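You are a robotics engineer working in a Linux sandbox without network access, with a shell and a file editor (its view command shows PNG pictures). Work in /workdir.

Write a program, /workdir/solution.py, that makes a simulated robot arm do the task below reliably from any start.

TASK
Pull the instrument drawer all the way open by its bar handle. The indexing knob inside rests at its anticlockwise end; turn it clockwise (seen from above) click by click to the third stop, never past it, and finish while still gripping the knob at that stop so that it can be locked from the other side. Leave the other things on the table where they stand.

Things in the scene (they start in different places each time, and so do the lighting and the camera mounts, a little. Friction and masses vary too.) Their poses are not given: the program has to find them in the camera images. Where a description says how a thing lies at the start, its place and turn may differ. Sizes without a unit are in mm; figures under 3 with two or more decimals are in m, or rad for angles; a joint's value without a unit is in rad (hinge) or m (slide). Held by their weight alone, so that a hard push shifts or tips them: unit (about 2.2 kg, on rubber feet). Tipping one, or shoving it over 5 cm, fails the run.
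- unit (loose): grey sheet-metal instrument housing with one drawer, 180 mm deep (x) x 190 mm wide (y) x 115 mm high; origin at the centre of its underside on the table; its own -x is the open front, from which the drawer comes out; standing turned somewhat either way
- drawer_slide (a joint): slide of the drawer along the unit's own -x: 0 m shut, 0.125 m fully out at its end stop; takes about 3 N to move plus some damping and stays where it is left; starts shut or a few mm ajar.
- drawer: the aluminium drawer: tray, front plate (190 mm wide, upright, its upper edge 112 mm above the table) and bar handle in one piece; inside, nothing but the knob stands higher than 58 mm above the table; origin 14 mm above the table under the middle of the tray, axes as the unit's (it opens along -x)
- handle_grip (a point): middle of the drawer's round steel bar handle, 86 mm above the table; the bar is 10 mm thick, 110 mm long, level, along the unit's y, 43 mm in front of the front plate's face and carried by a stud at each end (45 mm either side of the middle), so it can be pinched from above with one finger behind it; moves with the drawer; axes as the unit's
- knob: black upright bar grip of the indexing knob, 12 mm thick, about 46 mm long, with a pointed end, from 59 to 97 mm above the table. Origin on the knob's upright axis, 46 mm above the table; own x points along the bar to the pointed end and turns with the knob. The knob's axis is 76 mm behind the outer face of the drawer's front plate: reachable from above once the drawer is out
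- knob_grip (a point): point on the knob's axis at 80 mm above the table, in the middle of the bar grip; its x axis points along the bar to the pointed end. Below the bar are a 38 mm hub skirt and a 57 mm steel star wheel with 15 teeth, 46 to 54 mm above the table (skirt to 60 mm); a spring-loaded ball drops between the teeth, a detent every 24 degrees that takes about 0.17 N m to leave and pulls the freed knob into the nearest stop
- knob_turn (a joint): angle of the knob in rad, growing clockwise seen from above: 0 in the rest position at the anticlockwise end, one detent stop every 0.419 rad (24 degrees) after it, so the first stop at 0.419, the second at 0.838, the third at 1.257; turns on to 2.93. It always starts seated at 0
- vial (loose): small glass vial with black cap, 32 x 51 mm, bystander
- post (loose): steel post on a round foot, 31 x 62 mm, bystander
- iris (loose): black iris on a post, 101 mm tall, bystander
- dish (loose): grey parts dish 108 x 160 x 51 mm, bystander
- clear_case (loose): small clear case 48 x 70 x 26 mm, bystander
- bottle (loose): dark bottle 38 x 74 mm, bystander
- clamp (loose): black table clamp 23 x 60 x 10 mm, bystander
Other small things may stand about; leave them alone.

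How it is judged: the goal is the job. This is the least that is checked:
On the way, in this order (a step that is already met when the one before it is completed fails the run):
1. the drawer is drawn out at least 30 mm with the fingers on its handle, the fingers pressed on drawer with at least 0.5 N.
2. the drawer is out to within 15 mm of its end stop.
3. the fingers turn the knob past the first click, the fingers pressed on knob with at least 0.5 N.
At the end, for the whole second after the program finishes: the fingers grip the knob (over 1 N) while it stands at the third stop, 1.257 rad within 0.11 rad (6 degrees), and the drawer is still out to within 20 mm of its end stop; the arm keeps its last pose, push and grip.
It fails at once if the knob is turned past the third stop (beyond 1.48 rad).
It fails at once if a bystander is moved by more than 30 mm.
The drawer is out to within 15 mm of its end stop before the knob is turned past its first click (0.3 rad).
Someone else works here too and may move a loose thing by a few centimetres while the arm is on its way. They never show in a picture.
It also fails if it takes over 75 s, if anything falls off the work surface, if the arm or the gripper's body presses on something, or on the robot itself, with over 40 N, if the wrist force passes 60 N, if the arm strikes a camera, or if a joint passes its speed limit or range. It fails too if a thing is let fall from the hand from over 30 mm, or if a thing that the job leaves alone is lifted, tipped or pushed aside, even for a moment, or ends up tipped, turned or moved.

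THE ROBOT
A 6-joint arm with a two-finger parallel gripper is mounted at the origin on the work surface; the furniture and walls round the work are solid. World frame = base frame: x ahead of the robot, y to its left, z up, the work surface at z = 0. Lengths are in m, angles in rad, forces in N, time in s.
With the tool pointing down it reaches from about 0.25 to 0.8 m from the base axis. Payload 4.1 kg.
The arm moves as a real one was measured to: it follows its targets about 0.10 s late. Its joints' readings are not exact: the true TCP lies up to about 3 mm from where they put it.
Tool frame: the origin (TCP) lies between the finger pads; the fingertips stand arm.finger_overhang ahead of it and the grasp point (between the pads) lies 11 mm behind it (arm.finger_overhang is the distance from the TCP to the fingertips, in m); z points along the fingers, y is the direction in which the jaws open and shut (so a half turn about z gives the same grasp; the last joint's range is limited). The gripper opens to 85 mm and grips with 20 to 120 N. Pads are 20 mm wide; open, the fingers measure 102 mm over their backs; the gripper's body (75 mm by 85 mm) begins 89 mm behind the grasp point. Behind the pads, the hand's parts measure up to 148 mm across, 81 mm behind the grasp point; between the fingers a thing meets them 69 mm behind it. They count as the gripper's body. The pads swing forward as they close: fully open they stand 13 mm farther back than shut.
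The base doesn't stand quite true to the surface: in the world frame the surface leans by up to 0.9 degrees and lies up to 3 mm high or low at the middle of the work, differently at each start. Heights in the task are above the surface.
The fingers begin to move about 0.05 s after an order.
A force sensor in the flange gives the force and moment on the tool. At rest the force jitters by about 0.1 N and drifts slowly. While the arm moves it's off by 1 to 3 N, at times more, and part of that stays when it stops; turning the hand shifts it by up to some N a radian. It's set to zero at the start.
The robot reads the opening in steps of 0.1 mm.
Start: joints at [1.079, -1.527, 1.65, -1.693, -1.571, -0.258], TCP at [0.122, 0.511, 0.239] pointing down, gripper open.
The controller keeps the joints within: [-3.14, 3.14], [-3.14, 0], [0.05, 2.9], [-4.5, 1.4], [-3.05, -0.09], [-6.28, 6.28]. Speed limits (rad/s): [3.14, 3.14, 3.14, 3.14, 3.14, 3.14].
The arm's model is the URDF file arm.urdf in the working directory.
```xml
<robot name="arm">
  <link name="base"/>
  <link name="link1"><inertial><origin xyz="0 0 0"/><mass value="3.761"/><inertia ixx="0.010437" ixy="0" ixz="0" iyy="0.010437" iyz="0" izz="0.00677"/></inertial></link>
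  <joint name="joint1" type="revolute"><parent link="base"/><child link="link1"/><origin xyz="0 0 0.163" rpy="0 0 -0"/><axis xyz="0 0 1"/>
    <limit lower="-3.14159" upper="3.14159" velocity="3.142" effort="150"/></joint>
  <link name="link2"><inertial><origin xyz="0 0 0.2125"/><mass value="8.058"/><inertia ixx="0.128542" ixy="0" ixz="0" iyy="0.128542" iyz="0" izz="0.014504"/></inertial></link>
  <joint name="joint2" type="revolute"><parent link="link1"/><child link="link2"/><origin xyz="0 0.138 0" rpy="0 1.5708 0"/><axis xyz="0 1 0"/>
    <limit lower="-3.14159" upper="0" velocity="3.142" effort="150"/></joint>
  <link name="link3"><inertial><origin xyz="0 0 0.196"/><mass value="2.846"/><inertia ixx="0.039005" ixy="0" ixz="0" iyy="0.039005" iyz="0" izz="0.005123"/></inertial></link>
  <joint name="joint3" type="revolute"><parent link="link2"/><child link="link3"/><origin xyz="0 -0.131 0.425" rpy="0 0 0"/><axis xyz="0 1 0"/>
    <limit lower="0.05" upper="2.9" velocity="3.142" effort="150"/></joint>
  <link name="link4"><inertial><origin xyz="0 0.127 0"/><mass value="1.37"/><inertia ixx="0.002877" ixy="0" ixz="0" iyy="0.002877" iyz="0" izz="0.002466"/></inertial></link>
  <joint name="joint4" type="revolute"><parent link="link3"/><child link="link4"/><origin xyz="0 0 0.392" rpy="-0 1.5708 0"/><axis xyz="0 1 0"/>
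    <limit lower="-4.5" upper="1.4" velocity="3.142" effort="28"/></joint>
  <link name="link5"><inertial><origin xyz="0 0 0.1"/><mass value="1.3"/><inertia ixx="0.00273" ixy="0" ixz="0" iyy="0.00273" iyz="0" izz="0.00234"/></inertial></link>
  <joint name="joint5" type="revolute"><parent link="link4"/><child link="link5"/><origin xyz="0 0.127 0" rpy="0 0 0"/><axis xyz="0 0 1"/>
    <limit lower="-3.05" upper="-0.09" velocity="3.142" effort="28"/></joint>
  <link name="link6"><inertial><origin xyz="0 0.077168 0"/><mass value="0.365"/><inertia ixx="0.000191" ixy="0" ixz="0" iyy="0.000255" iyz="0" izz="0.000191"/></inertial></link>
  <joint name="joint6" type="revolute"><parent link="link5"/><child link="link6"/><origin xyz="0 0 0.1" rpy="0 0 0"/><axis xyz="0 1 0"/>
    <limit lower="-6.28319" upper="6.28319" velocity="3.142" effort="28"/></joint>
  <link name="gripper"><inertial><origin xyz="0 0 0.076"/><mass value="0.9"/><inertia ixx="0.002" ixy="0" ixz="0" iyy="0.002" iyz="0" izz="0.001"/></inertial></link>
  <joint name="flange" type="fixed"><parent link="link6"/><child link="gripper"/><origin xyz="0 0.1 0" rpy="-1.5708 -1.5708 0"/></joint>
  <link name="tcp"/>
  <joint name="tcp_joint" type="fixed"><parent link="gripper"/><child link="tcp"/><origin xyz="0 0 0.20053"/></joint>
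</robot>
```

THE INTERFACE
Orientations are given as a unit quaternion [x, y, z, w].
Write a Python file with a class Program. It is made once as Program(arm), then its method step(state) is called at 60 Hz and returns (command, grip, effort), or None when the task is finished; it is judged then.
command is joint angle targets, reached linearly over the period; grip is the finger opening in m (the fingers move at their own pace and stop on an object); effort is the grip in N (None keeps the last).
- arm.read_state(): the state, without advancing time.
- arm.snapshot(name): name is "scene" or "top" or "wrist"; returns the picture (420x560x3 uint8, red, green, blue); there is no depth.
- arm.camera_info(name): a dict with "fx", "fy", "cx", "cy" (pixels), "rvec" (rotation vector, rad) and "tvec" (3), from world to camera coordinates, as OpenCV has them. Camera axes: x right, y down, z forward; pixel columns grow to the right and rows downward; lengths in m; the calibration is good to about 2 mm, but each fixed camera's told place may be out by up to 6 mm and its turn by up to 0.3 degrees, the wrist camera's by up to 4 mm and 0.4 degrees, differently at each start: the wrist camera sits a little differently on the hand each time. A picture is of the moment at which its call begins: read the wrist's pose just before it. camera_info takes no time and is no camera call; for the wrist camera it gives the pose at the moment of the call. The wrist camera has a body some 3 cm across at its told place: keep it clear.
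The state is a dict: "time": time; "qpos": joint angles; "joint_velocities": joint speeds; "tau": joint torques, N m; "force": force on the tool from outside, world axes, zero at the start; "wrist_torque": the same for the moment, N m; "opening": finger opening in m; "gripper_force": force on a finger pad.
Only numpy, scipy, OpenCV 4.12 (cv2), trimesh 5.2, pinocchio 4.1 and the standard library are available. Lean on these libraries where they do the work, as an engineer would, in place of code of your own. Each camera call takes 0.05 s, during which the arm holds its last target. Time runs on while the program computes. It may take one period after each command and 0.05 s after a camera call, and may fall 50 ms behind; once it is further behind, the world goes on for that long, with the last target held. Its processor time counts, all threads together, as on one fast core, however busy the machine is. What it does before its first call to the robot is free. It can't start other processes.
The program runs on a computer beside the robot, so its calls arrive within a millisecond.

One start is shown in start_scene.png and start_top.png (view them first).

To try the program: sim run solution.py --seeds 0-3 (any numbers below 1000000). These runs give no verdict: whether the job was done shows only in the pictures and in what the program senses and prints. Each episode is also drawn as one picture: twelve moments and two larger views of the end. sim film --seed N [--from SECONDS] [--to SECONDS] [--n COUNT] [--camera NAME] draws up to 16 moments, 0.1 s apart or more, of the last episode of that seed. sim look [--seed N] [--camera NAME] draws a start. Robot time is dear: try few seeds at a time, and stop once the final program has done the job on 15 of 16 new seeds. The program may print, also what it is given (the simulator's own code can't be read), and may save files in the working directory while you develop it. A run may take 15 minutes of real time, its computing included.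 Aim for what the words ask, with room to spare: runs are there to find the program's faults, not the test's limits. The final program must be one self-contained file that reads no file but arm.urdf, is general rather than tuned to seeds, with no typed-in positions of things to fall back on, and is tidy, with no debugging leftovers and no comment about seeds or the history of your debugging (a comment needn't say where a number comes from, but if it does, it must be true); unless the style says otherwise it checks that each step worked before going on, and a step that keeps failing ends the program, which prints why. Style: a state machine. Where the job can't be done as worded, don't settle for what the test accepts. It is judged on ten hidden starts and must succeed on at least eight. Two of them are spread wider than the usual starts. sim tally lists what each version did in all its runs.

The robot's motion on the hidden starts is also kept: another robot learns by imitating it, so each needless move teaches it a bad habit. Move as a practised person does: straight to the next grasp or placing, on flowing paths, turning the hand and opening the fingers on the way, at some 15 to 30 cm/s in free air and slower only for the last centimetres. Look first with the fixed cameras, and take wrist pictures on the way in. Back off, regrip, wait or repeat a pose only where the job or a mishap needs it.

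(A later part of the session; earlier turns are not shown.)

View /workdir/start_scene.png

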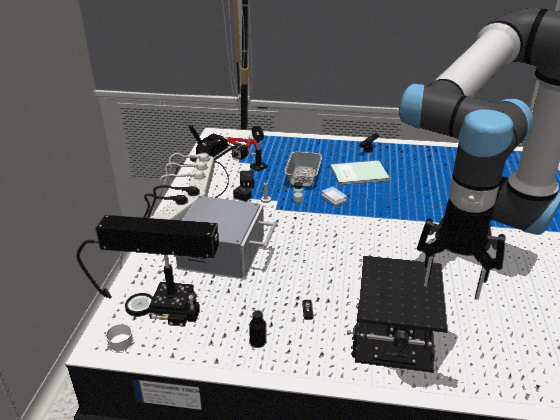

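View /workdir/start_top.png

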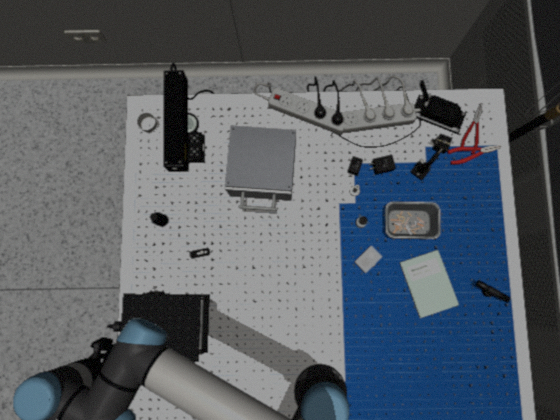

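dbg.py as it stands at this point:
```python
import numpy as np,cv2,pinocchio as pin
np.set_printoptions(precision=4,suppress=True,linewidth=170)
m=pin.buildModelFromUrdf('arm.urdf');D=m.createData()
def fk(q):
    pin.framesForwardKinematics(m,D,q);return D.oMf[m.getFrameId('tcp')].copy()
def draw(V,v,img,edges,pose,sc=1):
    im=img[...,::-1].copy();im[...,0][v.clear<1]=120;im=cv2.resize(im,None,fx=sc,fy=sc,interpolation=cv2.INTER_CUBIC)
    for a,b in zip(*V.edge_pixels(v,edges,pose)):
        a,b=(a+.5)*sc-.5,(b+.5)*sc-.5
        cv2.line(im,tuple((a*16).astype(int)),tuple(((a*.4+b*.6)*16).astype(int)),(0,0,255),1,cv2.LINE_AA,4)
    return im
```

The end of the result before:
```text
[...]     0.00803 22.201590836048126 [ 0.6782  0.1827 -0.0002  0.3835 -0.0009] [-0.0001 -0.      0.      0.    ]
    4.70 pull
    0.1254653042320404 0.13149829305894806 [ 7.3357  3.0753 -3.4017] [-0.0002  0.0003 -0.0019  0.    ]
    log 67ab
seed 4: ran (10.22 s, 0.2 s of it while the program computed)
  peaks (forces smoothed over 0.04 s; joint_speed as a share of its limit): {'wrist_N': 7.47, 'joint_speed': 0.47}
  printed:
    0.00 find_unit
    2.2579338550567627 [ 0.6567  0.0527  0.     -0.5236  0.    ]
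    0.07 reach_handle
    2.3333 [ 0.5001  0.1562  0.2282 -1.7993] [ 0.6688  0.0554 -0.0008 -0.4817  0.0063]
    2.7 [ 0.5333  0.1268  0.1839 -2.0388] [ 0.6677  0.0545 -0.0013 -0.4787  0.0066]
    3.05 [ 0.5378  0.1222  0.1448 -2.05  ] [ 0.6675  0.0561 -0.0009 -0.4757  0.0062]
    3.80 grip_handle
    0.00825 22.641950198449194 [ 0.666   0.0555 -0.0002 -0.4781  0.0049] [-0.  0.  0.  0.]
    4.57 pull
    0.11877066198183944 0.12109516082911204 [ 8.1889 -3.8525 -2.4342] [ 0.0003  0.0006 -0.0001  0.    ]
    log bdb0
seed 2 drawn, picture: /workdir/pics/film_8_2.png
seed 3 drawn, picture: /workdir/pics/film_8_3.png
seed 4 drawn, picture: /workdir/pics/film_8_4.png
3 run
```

```bash
cd /workdir; cat > t3.py <<'E'
import pickle,sys
from dbg import *
rows=[]
for tag in ('dc49','67ab','bdb0'):
    S,tr,v=pickle.load(open(f'data/r_{tag}.pkl','rb'))
    rows.append(np.hstack([S[i][3][...,::-1] for i in (4,5,7,10)]))
    print(tag);R=pin.rpy.rpyToMatrix(0,0,v['unit'][3])
    for st,r,p,g in tr[::4]:
        if r and 3.0<st['time']<7.3: print(f"{st['time']:.2f}",(p[:3]-v['unit'][:3])@R*1000,(fk(r[0]).translation-p[:3])@R*1000,(st['force']@R).round(1),st['opening'],round(st['gripper_force'],1))
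cv2.imwrite('m.png',np.vstack(rows))
E
python3 t3.py
```

View /workdir/m.png

```text
dc49
3.03 [-144.5297    0.0465  131.7473] [ -0.2757  -0.0386 -11.2673] [-2.5  0.3  0.8] 0.04004 0.0
3.10 [-144.5852    0.0473  125.0375] [ -0.2902  -0.0468 -13.5219] [-2.5  0.9  0.3] 0.04004 0.0
3.17 [-144.6759    0.0415  116.8687] [ -0.2041  -0.0415 -14.9255] [-2.3  0.9  0.6] 0.04004 0.0
3.23 [-144.7409    0.0231  107.7814] [ -0.139   -0.0231 -15.0249] [-2.5 -0.5  0.3] 0.04004 0.0
3.30 [-144.8121    0.0106   98.464 ] [ -0.0679  -0.0106 -13.539 ] [-2.4  0.1  0.4] 0.04004 0.0
3.37 [-144.2791    0.0475   90.5526] [ -0.6009  -0.0475 -11.3049] [-0.9  0.7  1.3] 0.04004 1.1
3.43 [-144.4331   -0.0254   83.4716] [-0.4469  0.0254 -7.403 ] [0.1 0.8 2.6] 0.04004 1.5
3.50 [-144.4521   -0.043    78.825 ] [-0.4279  0.043  -3.7794] [0.3 0.3 3. ] 0.04004 1.5
3.57 [-144.4208   -0.0371   76.4379] [-0.4592  0.0371 -1.4379] [0.2 0.8 3. ] 0.04004 1.5
3.63 [-144.4233   -0.0375   75.6152] [-0.4567  0.0375 -0.6152] [0.3 0.7 3.2] 0.04004 1.3
3.70 [-144.0819   -0.0344   75.6736] [-0.776   0.0327 -0.6614] [1.7 0.4 4.5] 0.0341 1.8
3.77 [-144.1635   -0.0129   75.6063] [-0.6943  0.0113 -0.594 ] [1.1 0.4 4.2] 0.02409 1.7
3.83 [-144.1809   -0.0266   75.5796] [-0.6769  0.0249 -0.5673] [1.2 0.5 3.8] 0.01408 1.7
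3.90 [-144.4303    0.       75.5736] [-0.4855 -0.0138 -0.4735] [-3.1 -0.4  7.8] 0.00814 22.4
3.97 [-144.4379    0.0016   75.6466] [-0.5158 -0.0234 -0.5066] [-2.1 -0.2  6. ] 0.00814 22.2
4.03 [-144.4553   -0.0154   75.661 ] [-0.5034 -0.0074 -0.5157] [-1.3  0.3  5. ] 0.00814 22.2
4.10 [-144.4631   -0.0164   75.6543] [-0.4955 -0.0064 -0.509 ] [-0.9  0.1  4.8] 0.00814 22.2
4.17 [-144.461   -0.016   75.668] [-0.4976 -0.0068 -0.5227] [-1.   0.1  4.6] 0.00814 22.2
4.23 [-144.4619   -0.0056   75.6624] [-0.4967 -0.0172 -0.5171] [-1.3  0.1  5.1] 0.00814 22.2
4.30 [-144.4554   -0.0081   75.6677] [-0.5032 -0.0147 -0.5224] [-0.8 -0.   4.9] 0.00814 22.2
4.42 [-144.4641   -0.0235   75.6627] [-0.6639  0.0007 -0.5174] [-0.5  0.2  5.3] 0.00814 22.2
4.48 [-144.5153   -0.0117   75.6758] [-1.683  -0.011  -0.5305] [0.4 0.5 4.2] 0.00814 22.1
4.55 [-145.0356   -0.0096   75.6822] [-3.7467 -0.0129 -0.5369] [1.4 0.9 4. ] 0.00814 22.1
4.62 [-146.8136   -0.015    75.6263] [-6.3915 -0.0072 -0.481 ] [2.1 1.  3.4] 0.00814 22.0
4.68 [-150.1224    0.0058   75.6241] [-9.4152 -0.0277 -0.4788] [1.9 1.1 3.2] 0.00814 22.0
4.75 [-155.2946    0.0551   75.6123] [-12.3829  -0.0765  -0.467 ] [2.4 2.3 2.2] 0.00814 22.0
4.82 [-162.2925    0.1107   75.6208] [-15.0395  -0.1243  -0.4796] [3.  3.4 2.1] 0.00814 22.0
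4.88 [-170.9758    0.1803   75.6098] [-17.1002  -0.1782  -0.479 ] [3.3 2.8 2.2] 0.00814 21.9
4.95 [-181.0015    0.269    75.6025] [-18.4506  -0.2333  -0.4988] [2.2 4.  0.8] 0.00814 21.9
5.02 [-191.9358    0.3631   75.5894] [-18.9759  -0.269   -0.5405] [1.8 4.7 0.3] 0.00814 21.9
5.08 [-203.2677    0.4677   75.552 ] [-18.6361  -0.3084  -0.5559] [2.4 4.6 0. ] 0.00814 21.9
5.15 [-214.4722    0.5587   75.509 ] [-17.4928  -0.3463  -0.5567] [1.3 4.  0.8] 0.00814 21.9
5.22 [-225.0703    0.5684   75.4283] [-15.59    -0.3008  -0.5352] [ 1.   3.7 -0.4] 0.00814 21.8
5.28 [-234.5828    0.598    75.3263] [-13.0979  -0.2726  -0.4891] [0.8 4.  0.2] 0.00814 21.8
5.35 [-242.6369    0.639    75.2217] [-10.2705  -0.2503  -0.4594] [ 0.2  4.  -0.2] 0.00814 21.8
5.42 [-248.6879    0.5762   75.2044] [-7.6994 -0.1288 -0.5514] [ 9.1  0.4 -2. ] 0.00814 21.7
5.48 [-253.0352    0.3769   75.1546] [-5.3821  0.0714 -0.6356] [ 5.3  1.1 -3.2] 0.00814 21.7
5.55 [-256.0102    0.3691   75.004 ] [-3.5714  0.0781 -0.6176] [ 5.8  0.3 -3.1] 0.00814 21.7
5.62 [-257.7444    0.3669   74.8979] [-2.8377  0.0859 -0.6394] [ 6.4  0.5 -2.7] 0.00814 21.7
5.68 [-258.9356    0.3554   74.7642] [-2.6455  0.0955 -0.643 ] [ 7.   0.2 -3. ] 0.00814 21.7
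5.75 [-259.9859    0.3437   74.6138] [-2.5957  0.1012 -0.6181] [ 7.   0.  -2.9] 0.00814 21.7
5.82 [-260.9834    0.3334   74.4817] [-2.5987  0.1083 -0.6052] [ 7.1  0.5 -2.8] 0.00814 21.7
5.88 [-261.9846    0.3214   74.3553] [-2.5965  0.1128 -0.6011] [ 7.2  0.1 -2.8] 0.00814 21.7
5.95 [-262.9923    0.3201   74.2247] [-2.5893  0.1155 -0.5971] [ 6.6  0.8 -2.9] 0.00814 21.7
6.02 [-263.989     0.3223   74.1002] [-2.5931  0.1163 -0.6012] [ 6.8  0.8 -2.9] 0.00814 21.7
6.08 [-264.9851    0.3201   73.9743] [-2.596   0.1244 -0.6019] [ 6.8  0.6 -3.1] 0.00814 21.7
6.15 [-265.9755    0.3238   73.8561] [-2.6061  0.1278 -0.6163] [ 7.1  1.1 -2.9] 0.00814 21.7
6.22 [-266.9774    0.337    73.7258] [-2.6047  0.1182 -0.6178] [ 7.4  0.4 -2.9] 0.00814 21.7
6.28 [-267.9769    0.3405   73.5887] [-2.6042  0.1091 -0.6156] [ 7.3  0.3 -3.2] 0.00814 21.7
6.35 [-268.9698    0.3445   73.4677] [-2.6118  0.0994 -0.6323] [ 7.3  0.7 -2.9] 0.00814 21.7
6.42 [-269.9689    0.335    73.3281] [-2.6132  0.1062 -0.629 ] [ 7.3  0.5 -3.1] 0.00814 21.7
6.48 [-270.9603    0.3319   73.1988] [ 0.2463 -0.0032 -0.5952] [ 6.9  0.5 -3. ] 0.00814 21.7
6.55 [-271.0195    0.2884   72.9646] [ 0.3055  0.0403 -0.361 ] [-1.3  0.2  0.6] 0.00814 21.9
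6.62 [-270.9837    0.3055   72.6755] [ 0.2697  0.0232 -0.0719] [-5.9 -0.1  2.3] 0.00814 22.1
6.68 [-270.958     0.3113   72.5868] [0.244  0.0174 0.0168] [-6.1  0.1  2.3] 0.00814 22.1
6.75 [-270.9259    0.3149   72.5835] [0.2119 0.0138 0.0201] [-5.8  0.   2.5] 0.00814 22.1
6.87 [-270.9235    0.3285   72.5829] [0.2095 0.0002 0.0207] [-5.8 -0.2  2.6] 0.00814 22.1
6.93 [-270.805     0.3295   72.5981] [ 0.091  -0.0008  0.0055] [-2.6  0.6  0.2] 0.014190000000000001 0.0
7.00 [-270.7276    0.3304   72.6055] [ 0.0136 -0.0017 -0.0019] [-2.7  0.9 -0.1] 0.02409 0.0
7.07 [-270.7128    0.33     72.6022] [-0.0012 -0.0014  0.0014] [-2.6  0.5  0. ] 0.0341 0.0
7.13 [-270.7155    0.3257   72.601 ] [0.0015 0.003  0.0128] [-2.9  0.5 -0.1] 0.03597 0.0
7.20 [-270.7189    0.325    72.6161] [0.0049 0.0037 1.0842] [-2.7  0.4 -0. ] 0.03597 0.0
7.27 [-270.8227    0.305    73.1208] [0.1087 0.0237 4.9246] [-2.9  0.7 -0.3] 0.03597 0.0
67ab
3.03 [-139.1287   -1.536   159.2539] [ -0.0186   1.6737 -12.06  ] [-1.9 -1.3 -1.6] 0.04004 0.0
3.10 [-139.1844   -0.2245  151.433 ] [-0.1505  0.1836 -9.6795] [-2.7 -1.7 -0.7] 0.04004 0.0
3.27 [-139.5198   -0.0211  139.3108] [  0.1133  -0.0572 -10.0641] [-1.9 -1.9  0.1] 0.04004 0.0
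3.33 [-139.0779   -0.1912  134.4314] [ -0.3919   0.1516 -11.8521] [-1.7 -2.4  0.2] 0.04004 0.0
3.40 [-139.3515   -0.083   126.9831] [ -0.1704   0.0752 -12.5172] [-2.4 -2.  -0.4] 0.04004 0.0
3.47 [-139.3885   -0.0568  119.3742] [ -0.1462   0.0568 -13.9584] [-1.8 -1.5 -0.1] 0.04004 0.0
3.53 [-139.4048   -0.0502  110.9075] [ -0.1299   0.0502 -14.6229] [-2.  -1.5 -0. ] 0.04004 0.0
3.60 [-139.4437   -0.0271  101.9124] [ -0.091    0.0271 -13.9027] [-2.2 -1.4 -0.2] 0.04004 0.0
3.67 [-139.5321   -0.0019   93.1922] [ -0.0026   0.0019 -11.7168] [-2.1 -1.7 -0.4] 0.04004 0.0
3.73 [-139.6036    0.0242   85.6881] [ 0.0689 -0.0242 -8.4452] [-1.5 -1.6 -0.2] 0.04004 0.0
3.80 [-139.6628    0.0414   80.165 ] [ 0.1281 -0.0414 -4.8411] [-1.4 -1.4 -0.9] 0.04004 0.0
3.87 [-139.641     0.0396   76.8232] [ 0.1063 -0.0396 -1.8232] [-2.1 -1.2 -0.8] 0.04004 0.0
3.93 [-139.6718    0.0451   75.3742] [ 0.1371 -0.0451 -0.3742] [-1.5 -1.5 -0.4] 0.04004 0.0
4.00 [-139.5981    0.022    75.0409] [ 0.0634 -0.022  -0.0409] [-1.5 -1.4 -0.2] 0.03861 0.0
4.07 [-139.5592    0.0132   74.9873] [ 0.0245 -0.0132  0.0127] [-1.5 -1.6 -0.4] 0.02904 0.0
4.13 [-139.5391   -0.0022   74.9916] [0.0044 0.0022 0.0084] [-1.6 -1.5 -0.2] 0.01914 0.0
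4.20 [-139.7068   -0.0075   74.9525] [0.1034 0.0055 0.0705] [-12.1  -1.8   3.1] 0.009130000000000001 6.9
4.27 [-139.5231   -0.023    75.082 ] [-0.0761  0.021  -0.0551] [-1.3 -1.2  0.6] 0.00803 22.2
4.33 [-139.534    -0.0178   75.0828] [-0.0652  0.0158 -0.0558] [-1.8 -1.2  0.2] 0.00803 22.2
4.40 [-139.5342   -0.0287   75.0865] [-0.065   0.0267 -0.0595] [-1.3 -1.5  0.5] 0.00803 22.2
4.47 [-139.5332   -0.022    75.0865] [-0.066   0.02   -0.0595] [-1.4 -1.3  0.2] 0.00803 22.2
4.53 [-139.5364   -0.0278   75.0824] [-0.0628  0.0258 -0.0554] [-1.7 -1.5  0.4] 0.00803 22.2
4.60 [-139.54     -0.0193   75.0837] [-0.0592  0.0173 -0.0567] [-1.5 -1.9  0.5] 0.00803 22.2
4.72 [-139.5354   -0.0211   75.0824] [-0.0871  0.0191 -0.0554] [-1.6 -1.4  0.4] 0.00803 22.2
4.78 [-139.5467   -0.0378   75.0912] [-0.6287  0.0358 -0.0642] [-1.  -1.8  0.2] 0.00803 22.2
4.85 [-139.7108   -0.0659   75.1128] [-2.3306  0.0635 -0.0858] [ 1.8 -1.6 -2. ] 0.00803 22.0
4.92 [-140.8813   -0.0304   75.0402] [-4.8264  0.0273 -0.0132] [ 1.9 -1.9 -2.5] 0.00803 22.0
4.98 [-143.4917   -0.0282   75.0248] [-7.8818  0.0239 -0.0099] [ 2.3 -1.5 -3.8] 0.00803 22.0
5.05 [-147.9792   -0.0078   74.9778] [-11.0492  -0.0034  -0.0017] [ 3.6 -2.2 -4.2] 0.00803 21.9
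5.12 [-154.4322    0.0346   74.9117] [-14.0135  -0.0566   0.0225] [ 3.8 -2.1 -4.5] 0.00803 21.9
5.18 [-162.7628    0.0715   74.824 ] [-16.4743  -0.094    0.0242] [ 3.3 -1.3 -5.8] 0.00803 21.8
5.25 [-172.6767    0.121    74.7272] [-18.2794  -0.1426   0.0162] [ 3.3 -1.4 -6.1] 0.00803 21.7
5.32 [-183.7939    0.1744   74.5924] [-19.2485  -0.1873   0.0145] [ 3.5 -1.4 -6.3] 0.00803 21.6
5.38 [-195.5938    0.2413   74.4508] [-19.3159  -0.2317   0.0189] [ 3.7 -0.6 -7. ] 0.00803 21.6
5.45 [-207.5292    0.2952   74.3044] [-18.5158  -0.2533   0.0235] [ 3.4 -0.6 -7.1] 0.00803 21.6
5.52 [-219.058     0.3059   74.1595] [-16.8848  -0.2339  -0.0071] [ 2.6  0.2 -8.3] 0.00803 21.6
5.58 [-229.6287    0.3456   74.0201] [-14.5796  -0.2473  -0.0296] [ 2.4 -0.2 -7.6] 0.00803 21.6
5.65 [-238.8267    0.4054   73.8611] [-11.8034  -0.2798  -0.0112] [ 2.4  0.2 -6.4] 0.00803 21.7
5.72 [-246.3285    0.4333   73.7335] [-8.8182 -0.27    0.0145] [ 1.8  0.8 -5.4] 0.00803 21.7
5.78 [-251.9846    0.4802   73.6318] [-5.955  -0.2898  0.032 ] [ 1.4 -0.3 -5.7] 0.00803 21.7
5.85 [-255.8504    0.5071   73.5537] [-3.6245 -0.2907  0.0229] [ 1.1  0.3 -5.4] 0.00803 21.8
5.92 [-258.2185    0.5179   73.4841] [-2.2794 -0.2636  0.0135] [ 0.8  0.6 -5. ] 0.00803 21.9
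5.98 [-259.5769    0.4922   73.5034] [-1.92   -0.2118 -0.0537] [ 1.7  0.5 -3.3] 0.00803 21.9
6.05 [-260.6778    0.5111   73.4452] [-1.8196 -0.2141 -0.0185] [ 1.6  0.4 -2.6] 0.00803 22.0
6.12 [-261.6856    0.5204   73.4224] [-1.8123 -0.2127 -0.0094] [ 1.7  0.3 -2.6] 0.00803 22.0
6.18 [-262.6821    0.5261   73.4132] [-1.8148 -0.2122 -0.0069] [ 2.   0.1 -2.3] 0.00803 22.0
6.25 [-263.6894    0.5343   73.3929] [-1.8079 -0.2203  0.0134] [ 1.4 -0.  -2.1] 0.00803 22.0
6.32 [-264.6955    0.5368   73.3906] [-1.8024 -0.22    0.0122] [ 1.8  0.2 -2.6] 0.00803 22.0
6.38 [-265.4268    0.4598   73.4783] [-2.0701 -0.1338 -0.153 ] [ 5.9 -1.6 -5.9] 0.00803 21.8
6.45 [-266.4262    0.4092   73.4273] [-2.0712 -0.0846 -0.1861] [ 5.4 -1.6 -4.9] 0.00803 21.8
6.52 [-267.3736    0.3891   73.3871] [-2.1243 -0.0637 -0.2062] [ 5.5 -1.6 -4.6] 0.00803 21.9
6.58 [-268.334     0.3688   73.3574] [-2.1629 -0.0408 -0.2188] [ 6.  -1.2 -4.1] 0.00803 21.9
6.65 [-269.309     0.3688   73.323 ] [-2.1884 -0.0383 -0.2126] [ 6.4 -1.2 -3.9] 0.00803 21.9
6.72 [-270.2942    0.3572   73.3042] [-2.2037 -0.0249 -0.2208] [ 6.1 -1.3 -4. ] 0.00803 21.9
6.78 [-271.2775    0.3554   73.2942] [ 0.2471 -0.0013 -0.2331] [ 6.2 -1.8 -3.8] 0.00803 21.9
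6.85 [-271.3751    0.4112   73.2045] [ 0.3448 -0.0571 -0.1434] [-0.9 -0.9 -0.2] 0.00803 22.2
6.92 [-271.2977    0.3939   73.0671] [ 0.2673 -0.0398 -0.006 ] [-4.  -1.   1.4] 0.00803 22.3
6.98 [-271.2931    0.4017   72.9914] [ 0.2627 -0.0475  0.0697] [-4.8 -0.6  1.7] 0.00803 22.4
7.05 [-271.2619    0.3973   72.9938] [ 0.2316 -0.0431  0.0674] [-4.8 -0.7  1.9] 0.00803 22.4
7.17 [-271.2498    0.3962   72.9981] [ 0.2194 -0.042   0.063 ] [-4.9 -1.   1.8] 0.00803 22.4
7.23 [-271.111     0.3769   73.0447] [ 0.0806 -0.0227  0.0164] [-1.6 -1.9 -0.3] 0.01397 0.0
bdb0
3.07 [-145.7258   -0.706   144.4043] [-0.0309 -0.1033 -7.6656] [ 3.7  4.9 -1.7] 0.04004 0.0
3.13 [-145.7173   -0.7693  139.8761] [-0.131   0.1168 -8.4788] [2.9 5.7 1.1] 0.04004 0.0
3.20 [-145.785    -0.6483  134.7086] [ -0.2479   0.312  -10.1371] [4.3 5.2 0.4] 0.04004 0.0
3.27 [-145.8419   -0.4373  128.5816] [ -0.3461   0.3666 -12.3835] [4.2 5.4 0.7] 0.04004 0.0
3.33 [-145.9579   -0.1541  121.1862] [ -0.2714   0.1541 -14.3704] [4.3 5.2 0.9] 0.04004 0.0
3.40 [-146.0545    0.0018  112.4976] [ -0.1748  -0.0018 -15.2144] [4.3 5.6 0.6] 0.04004 0.0
3.47 [-146.127     0.0379  103.1441] [ -0.1023  -0.0379 -14.5095] [ 4.   5.3 -0.3] 0.04004 0.0
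3.53 [-146.2093    0.0047   94.0632] [ -0.0201  -0.0047 -12.2623] [3.3 5.5 0.2] 0.04004 0.0
3.60 [-146.291    -0.0353   86.2087] [ 0.0617  0.0353 -8.8543] [ 4.1  6.  -0.1] 0.04004 0.0
3.67 [-146.3623   -0.0773   80.3628] [ 0.1329  0.0773 -5.0226] [ 3.3  5.1 -0.9] 0.04004 0.0
3.73 [-146.359    -0.0757   76.8967] [ 0.1297  0.0757 -1.8967] [3.8 5.  0.2] 0.04004 0.0
3.80 [-146.3506   -0.0716   75.4056] [ 0.1212  0.0716 -0.4056] [3.2 5.  0. ] 0.04004 0.0
3.87 [-146.3008   -0.0401   75.0312] [ 0.0714  0.0401 -0.0312] [3.4 5.2 0.3] 0.03861 0.0
3.93 [-146.25     -0.0112   74.9944] [0.0207 0.0112 0.0056] [3.6 5.2 0.3] 0.02904 0.0
4.00 [-146.242    -0.0041   74.9855] [0.0127 0.0041 0.0145] [3.4 5.3 0.2] 0.01914 0.0
4.07 [-146.4354    0.015    74.9435] [ 0.1516 -0.0163  0.0681] [-5.8  4.8  2. ] 0.00924 7.7
4.13 [-146.246    -0.003    75.0485] [-0.0376  0.0016 -0.0367] [3.3 4.7 1.2] 0.00825 22.7
4.20 [-146.2529    0.0008   75.0528] [-0.0308 -0.0022 -0.0411] [3.1 5.  1.1] 0.00825 22.6
4.27 [-146.2638    0.0026   75.0499] [-0.0199 -0.004  -0.0382] [3.3 4.9 0.9] 0.00825 22.6
4.33 [-146.2563   -0.0008   75.0511] [-0.0274 -0.0005 -0.0394] [3.2 5.2 0.9] 0.00825 22.6
4.40 [-146.2605    0.0042   75.0511] [-0.0231 -0.0056 -0.0394] [3.3 4.8 1.3] 0.00825 22.6
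4.47 [-146.2605    0.0042   75.0511] [-0.0231 -0.0056 -0.0394] [3.3 4.9 0.8] 0.00825 22.6
4.58 [-146.2585   -0.002    75.0564] [-0.0469  0.0006 -0.0446] [3.2 4.6 1.1] 0.00825 22.6
4.65 [-146.2674    0.0008   75.0571] [-0.5586 -0.0022 -0.0454] [3.4 5.  0.9] 0.00825 22.6
4.72 [-146.4047   -0.0074   75.0773] [-2.178   0.0061 -0.0656] [ 7.   5.3 -1.3] 0.00825 22.5
4.78 [-147.3614    0.0012   75.0935] [-4.6666 -0.0023 -0.0818] [ 7.5  5.7 -0.8] 0.00825 22.5
4.85 [-149.8435    0.0037   75.0499] [-7.5258 -0.0046 -0.0382] [ 8.2  6.7 -1.5] 0.00825 22.4
4.92 [-154.0102    0.0597   75.0735] [-10.5683  -0.0408  -0.0772] [ 8.7  8.1 -1.9] 0.00825 22.4
4.98 [-160.0372    0.1583   75.1074] [-13.3972  -0.1172  -0.1274] [ 8.3  7.9 -1.9] 0.00825 22.4
5.05 [-167.8193    0.2805   75.1457] [-15.7964  -0.1806  -0.1968] [ 8.7  9.5 -2.2] 0.00825 22.5
5.12 [-177.1049    0.4075   75.1883] [-17.5548  -0.2274  -0.2726] [ 8.9  8.6 -1.9] 0.00825 22.5
5.18 [-187.4924    0.5091   75.226 ] [-18.5444  -0.2617  -0.3232] [ 8.8  9.  -0.4] 0.00825 22.6
5.25 [-198.5454    0.6193   75.2756] [-18.7018  -0.3271  -0.3786] [ 8.7  9.  -0. ] 0.00825 22.6
5.32 [-209.7561    0.7018   75.3232] [-18.0012  -0.3605  -0.4158] [8.2 8.7 1.1] 0.00825 22.6
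5.38 [-220.5945    0.7706   75.369 ] [-16.5007  -0.3968  -0.4519] [7.  8.4 1.3] 0.00825 22.7
5.45 [-230.5876    0.7966   75.3846] [-14.3408  -0.3879  -0.4577] [7.3 7.9 0.2] 0.00825 22.6
5.52 [-239.3425    0.7949   75.352 ] [-11.6763  -0.3655  -0.4227] [ 7.2  8.5 -0.1] 0.00825 22.6
5.58 [-246.5141    0.7989   75.3169] [-8.8017 -0.3389 -0.385 ] [6.9 8.9 0.6] 0.00825 22.5
5.65 [-251.948     0.793    75.2803] [-6.0566 -0.3051 -0.3481] [ 6.7  8.1 -0.2] 0.00825 22.5
5.72 [-255.6783    0.8004   75.2588] [-3.8291 -0.2963 -0.3248] [6.8 7.9 0.5] 0.00825 22.5
5.78 [-257.9332    0.8637   75.2954] [-2.5944 -0.3371 -0.3622] [ 6.6  8.4 -0.1] 0.00825 22.5
5.85 [-259.407     0.8306   75.2338] [-2.1211 -0.2935 -0.3012] [ 6.6  7.9 -0.1] 0.00825 22.5
5.92 [-260.5047    0.8372   75.2133] [-2.0238 -0.2876 -0.282 ] [ 6.8  7.8 -0.4] 0.00825 22.5
5.98 [-261.5257    0.8476   75.2066] [-2.0018 -0.2836 -0.2769] [ 7.1  8.1 -0.1] 0.00825 22.5
6.05 [-262.5353    0.8631   75.1955] [-1.9927 -0.2693 -0.2705] [ 7.2  8.6 -0.7] 0.00825 22.5
6.12 [-263.5397    0.8776   75.1886] [-1.9888 -0.2563 -0.2704] [ 6.9  8.1 -0.9] 0.00825 22.5
6.18 [-264.5444    0.9004   75.171 ] [-1.9831 -0.2517 -0.26  ] [ 7.3  8.1 -0.4] 0.00825 22.5
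6.25 [-265.5416    0.9215   75.1657] [-1.9865 -0.2526 -0.2575] [ 7.1  7.8 -0.3] 0.00825 22.4
6.32 [-266.5435    0.9373   75.1543] [-1.985  -0.2626 -0.2467] [ 7.1  7.5 -0.1] 0.00825 22.4
6.38 [-267.353     0.8381   75.1683] [ 0.      0.     -0.2607] [12.2  5.4 -2.4] 0.00825 22.3
6.45 [-267.5402    0.6821   75.1444] [ 0.1871  0.1559 -0.2368] [ 8.   4.6 -0.8] 0.00825 22.4
6.52 [-267.4323    0.731    74.9921] [ 0.0793  0.1071 -0.0845] [3.5 3.8 1.3] 0.00825 22.6
6.58 [-267.4392    0.7441   74.9075] [0.0862 0.094  0.0001] [2.5 3.3 1.8] 0.00825 22.6
6.65 [-267.4396    0.7525   74.8925] [0.0865 0.0856 0.0151] [2.5 3.5 2.1] 0.00825 22.6
6.77 [-267.4485    0.751    74.8847] [0.0955 0.0871 0.0229] [2.5 3.3 2. ] 0.00825 22.6
6.83 [-267.406     0.7744   74.8989] [0.053  0.0637 0.0087] [4.  4.7 0.3] 0.011770000000000001 0.0
6.90 [-267.3541    0.8407   74.9172] [ 0.0011 -0.0026 -0.0096] [4.2 5.  0.3] 0.021670000000000002 0.0
6.97 [-267.3559    0.8395   74.9065] [ 0.0029 -0.0015  0.0011] [3.9 4.7 0.3] 0.03168 0.0
7.03 [-267.35      0.8455   74.9129] [-0.003  -0.0074 -0.0053] [3.9 4.5 0.4] 0.03597 0.0
7.10 [-267.356     0.8351   74.9107] [0.003  0.0029 0.5634] [4.1 4.5 0.6] 0.03597 0.0
7.17 [-267.4181    0.7946   75.1745] [0.0651 0.0435 3.6027] [ 4.1  4.7 -0.2] 0.03597 0.0
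7.23 [-267.4961    0.7308   77.0289] [0.1431 0.1073 8.8749] [ 3.9  5.1 -0.9] 0.03597 0.0
```

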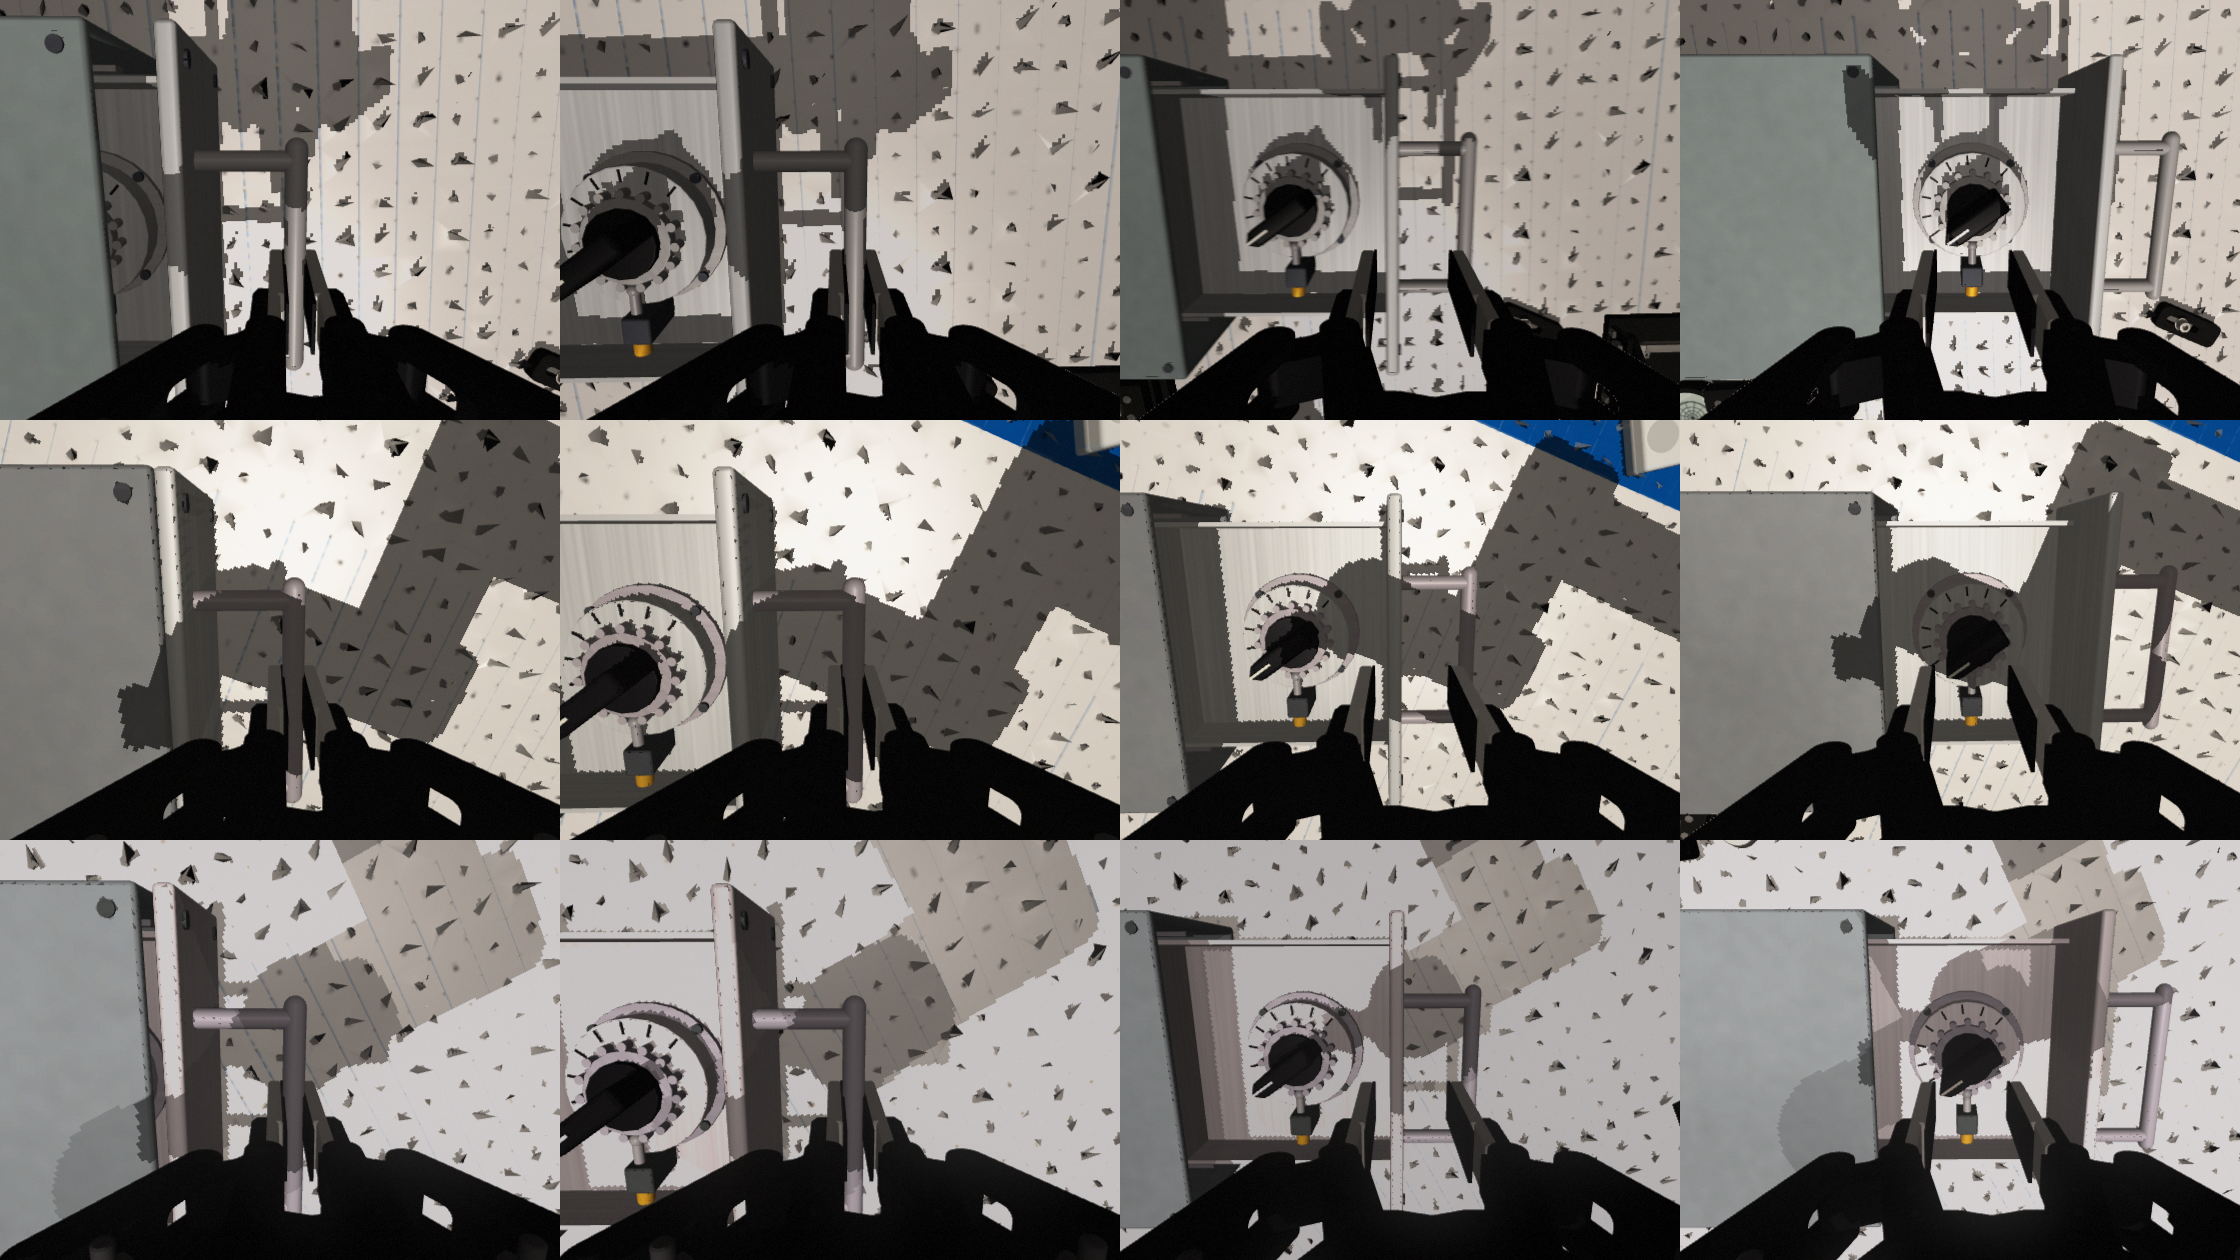

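```bash
cd /workdir; cat > t4.py <<'E'
import pickle,vis as V
from dbg import *
rows=[]
for tag in ('dc49','67ab','bdb0'):
    S,tr,va=pickle.load(open(f'data/r_{tag}.pkl','rb'));u=va['unit'];r=[]
    for i in (6,8,10):
        v=V.View(*S[i][2:]);c=V.place(u,[V.PLATE_X-.125+.076,0,0])
        g=np.sqrt(v.grey/255)*255
        p=v.plan(g,np.r_[c,u[3]+np.radians(36)],.097,.05,.00025).astype(np.uint8);p=cv2.cvtColor(p,cv2.COLOR_GRAY2BGR)
        for x in range(0,400,40): cv2.line(p,(x,0),(x,10),(0,0,255));cv2.line(p,(0,x),(10,x),(0,0,255))
        cv2.circle(p,(200,200),2,(0,0,255));r.append(p[:400,:400])
    v=V.View(*S[1][2:]);h=fk(S[1][1]['qpos'])
    p=v.plan(np.sqrt(v.grey/255)*255,np.r_[h.translation,np.arctan2(h.rotation[1,0],h.rotation[0,0])],-.005,.04,.0002).astype(np.uint8);p=cv2.cvtColor(p,cv2.COLOR_GRAY2BGR)
    for x in (150,250): cv2.line(p,(x,0),(x,400),(0,0,255))
    for x in (100,300): cv2.line(p,(0,x),(400,x),(0,0,255))
    r.append(p[:400,:400]);rows.append(np.hstack(r))
cv2.imwrite('m.png',np.vstack(rows))
E
python3 t4.py
```

View /workdir/m.png

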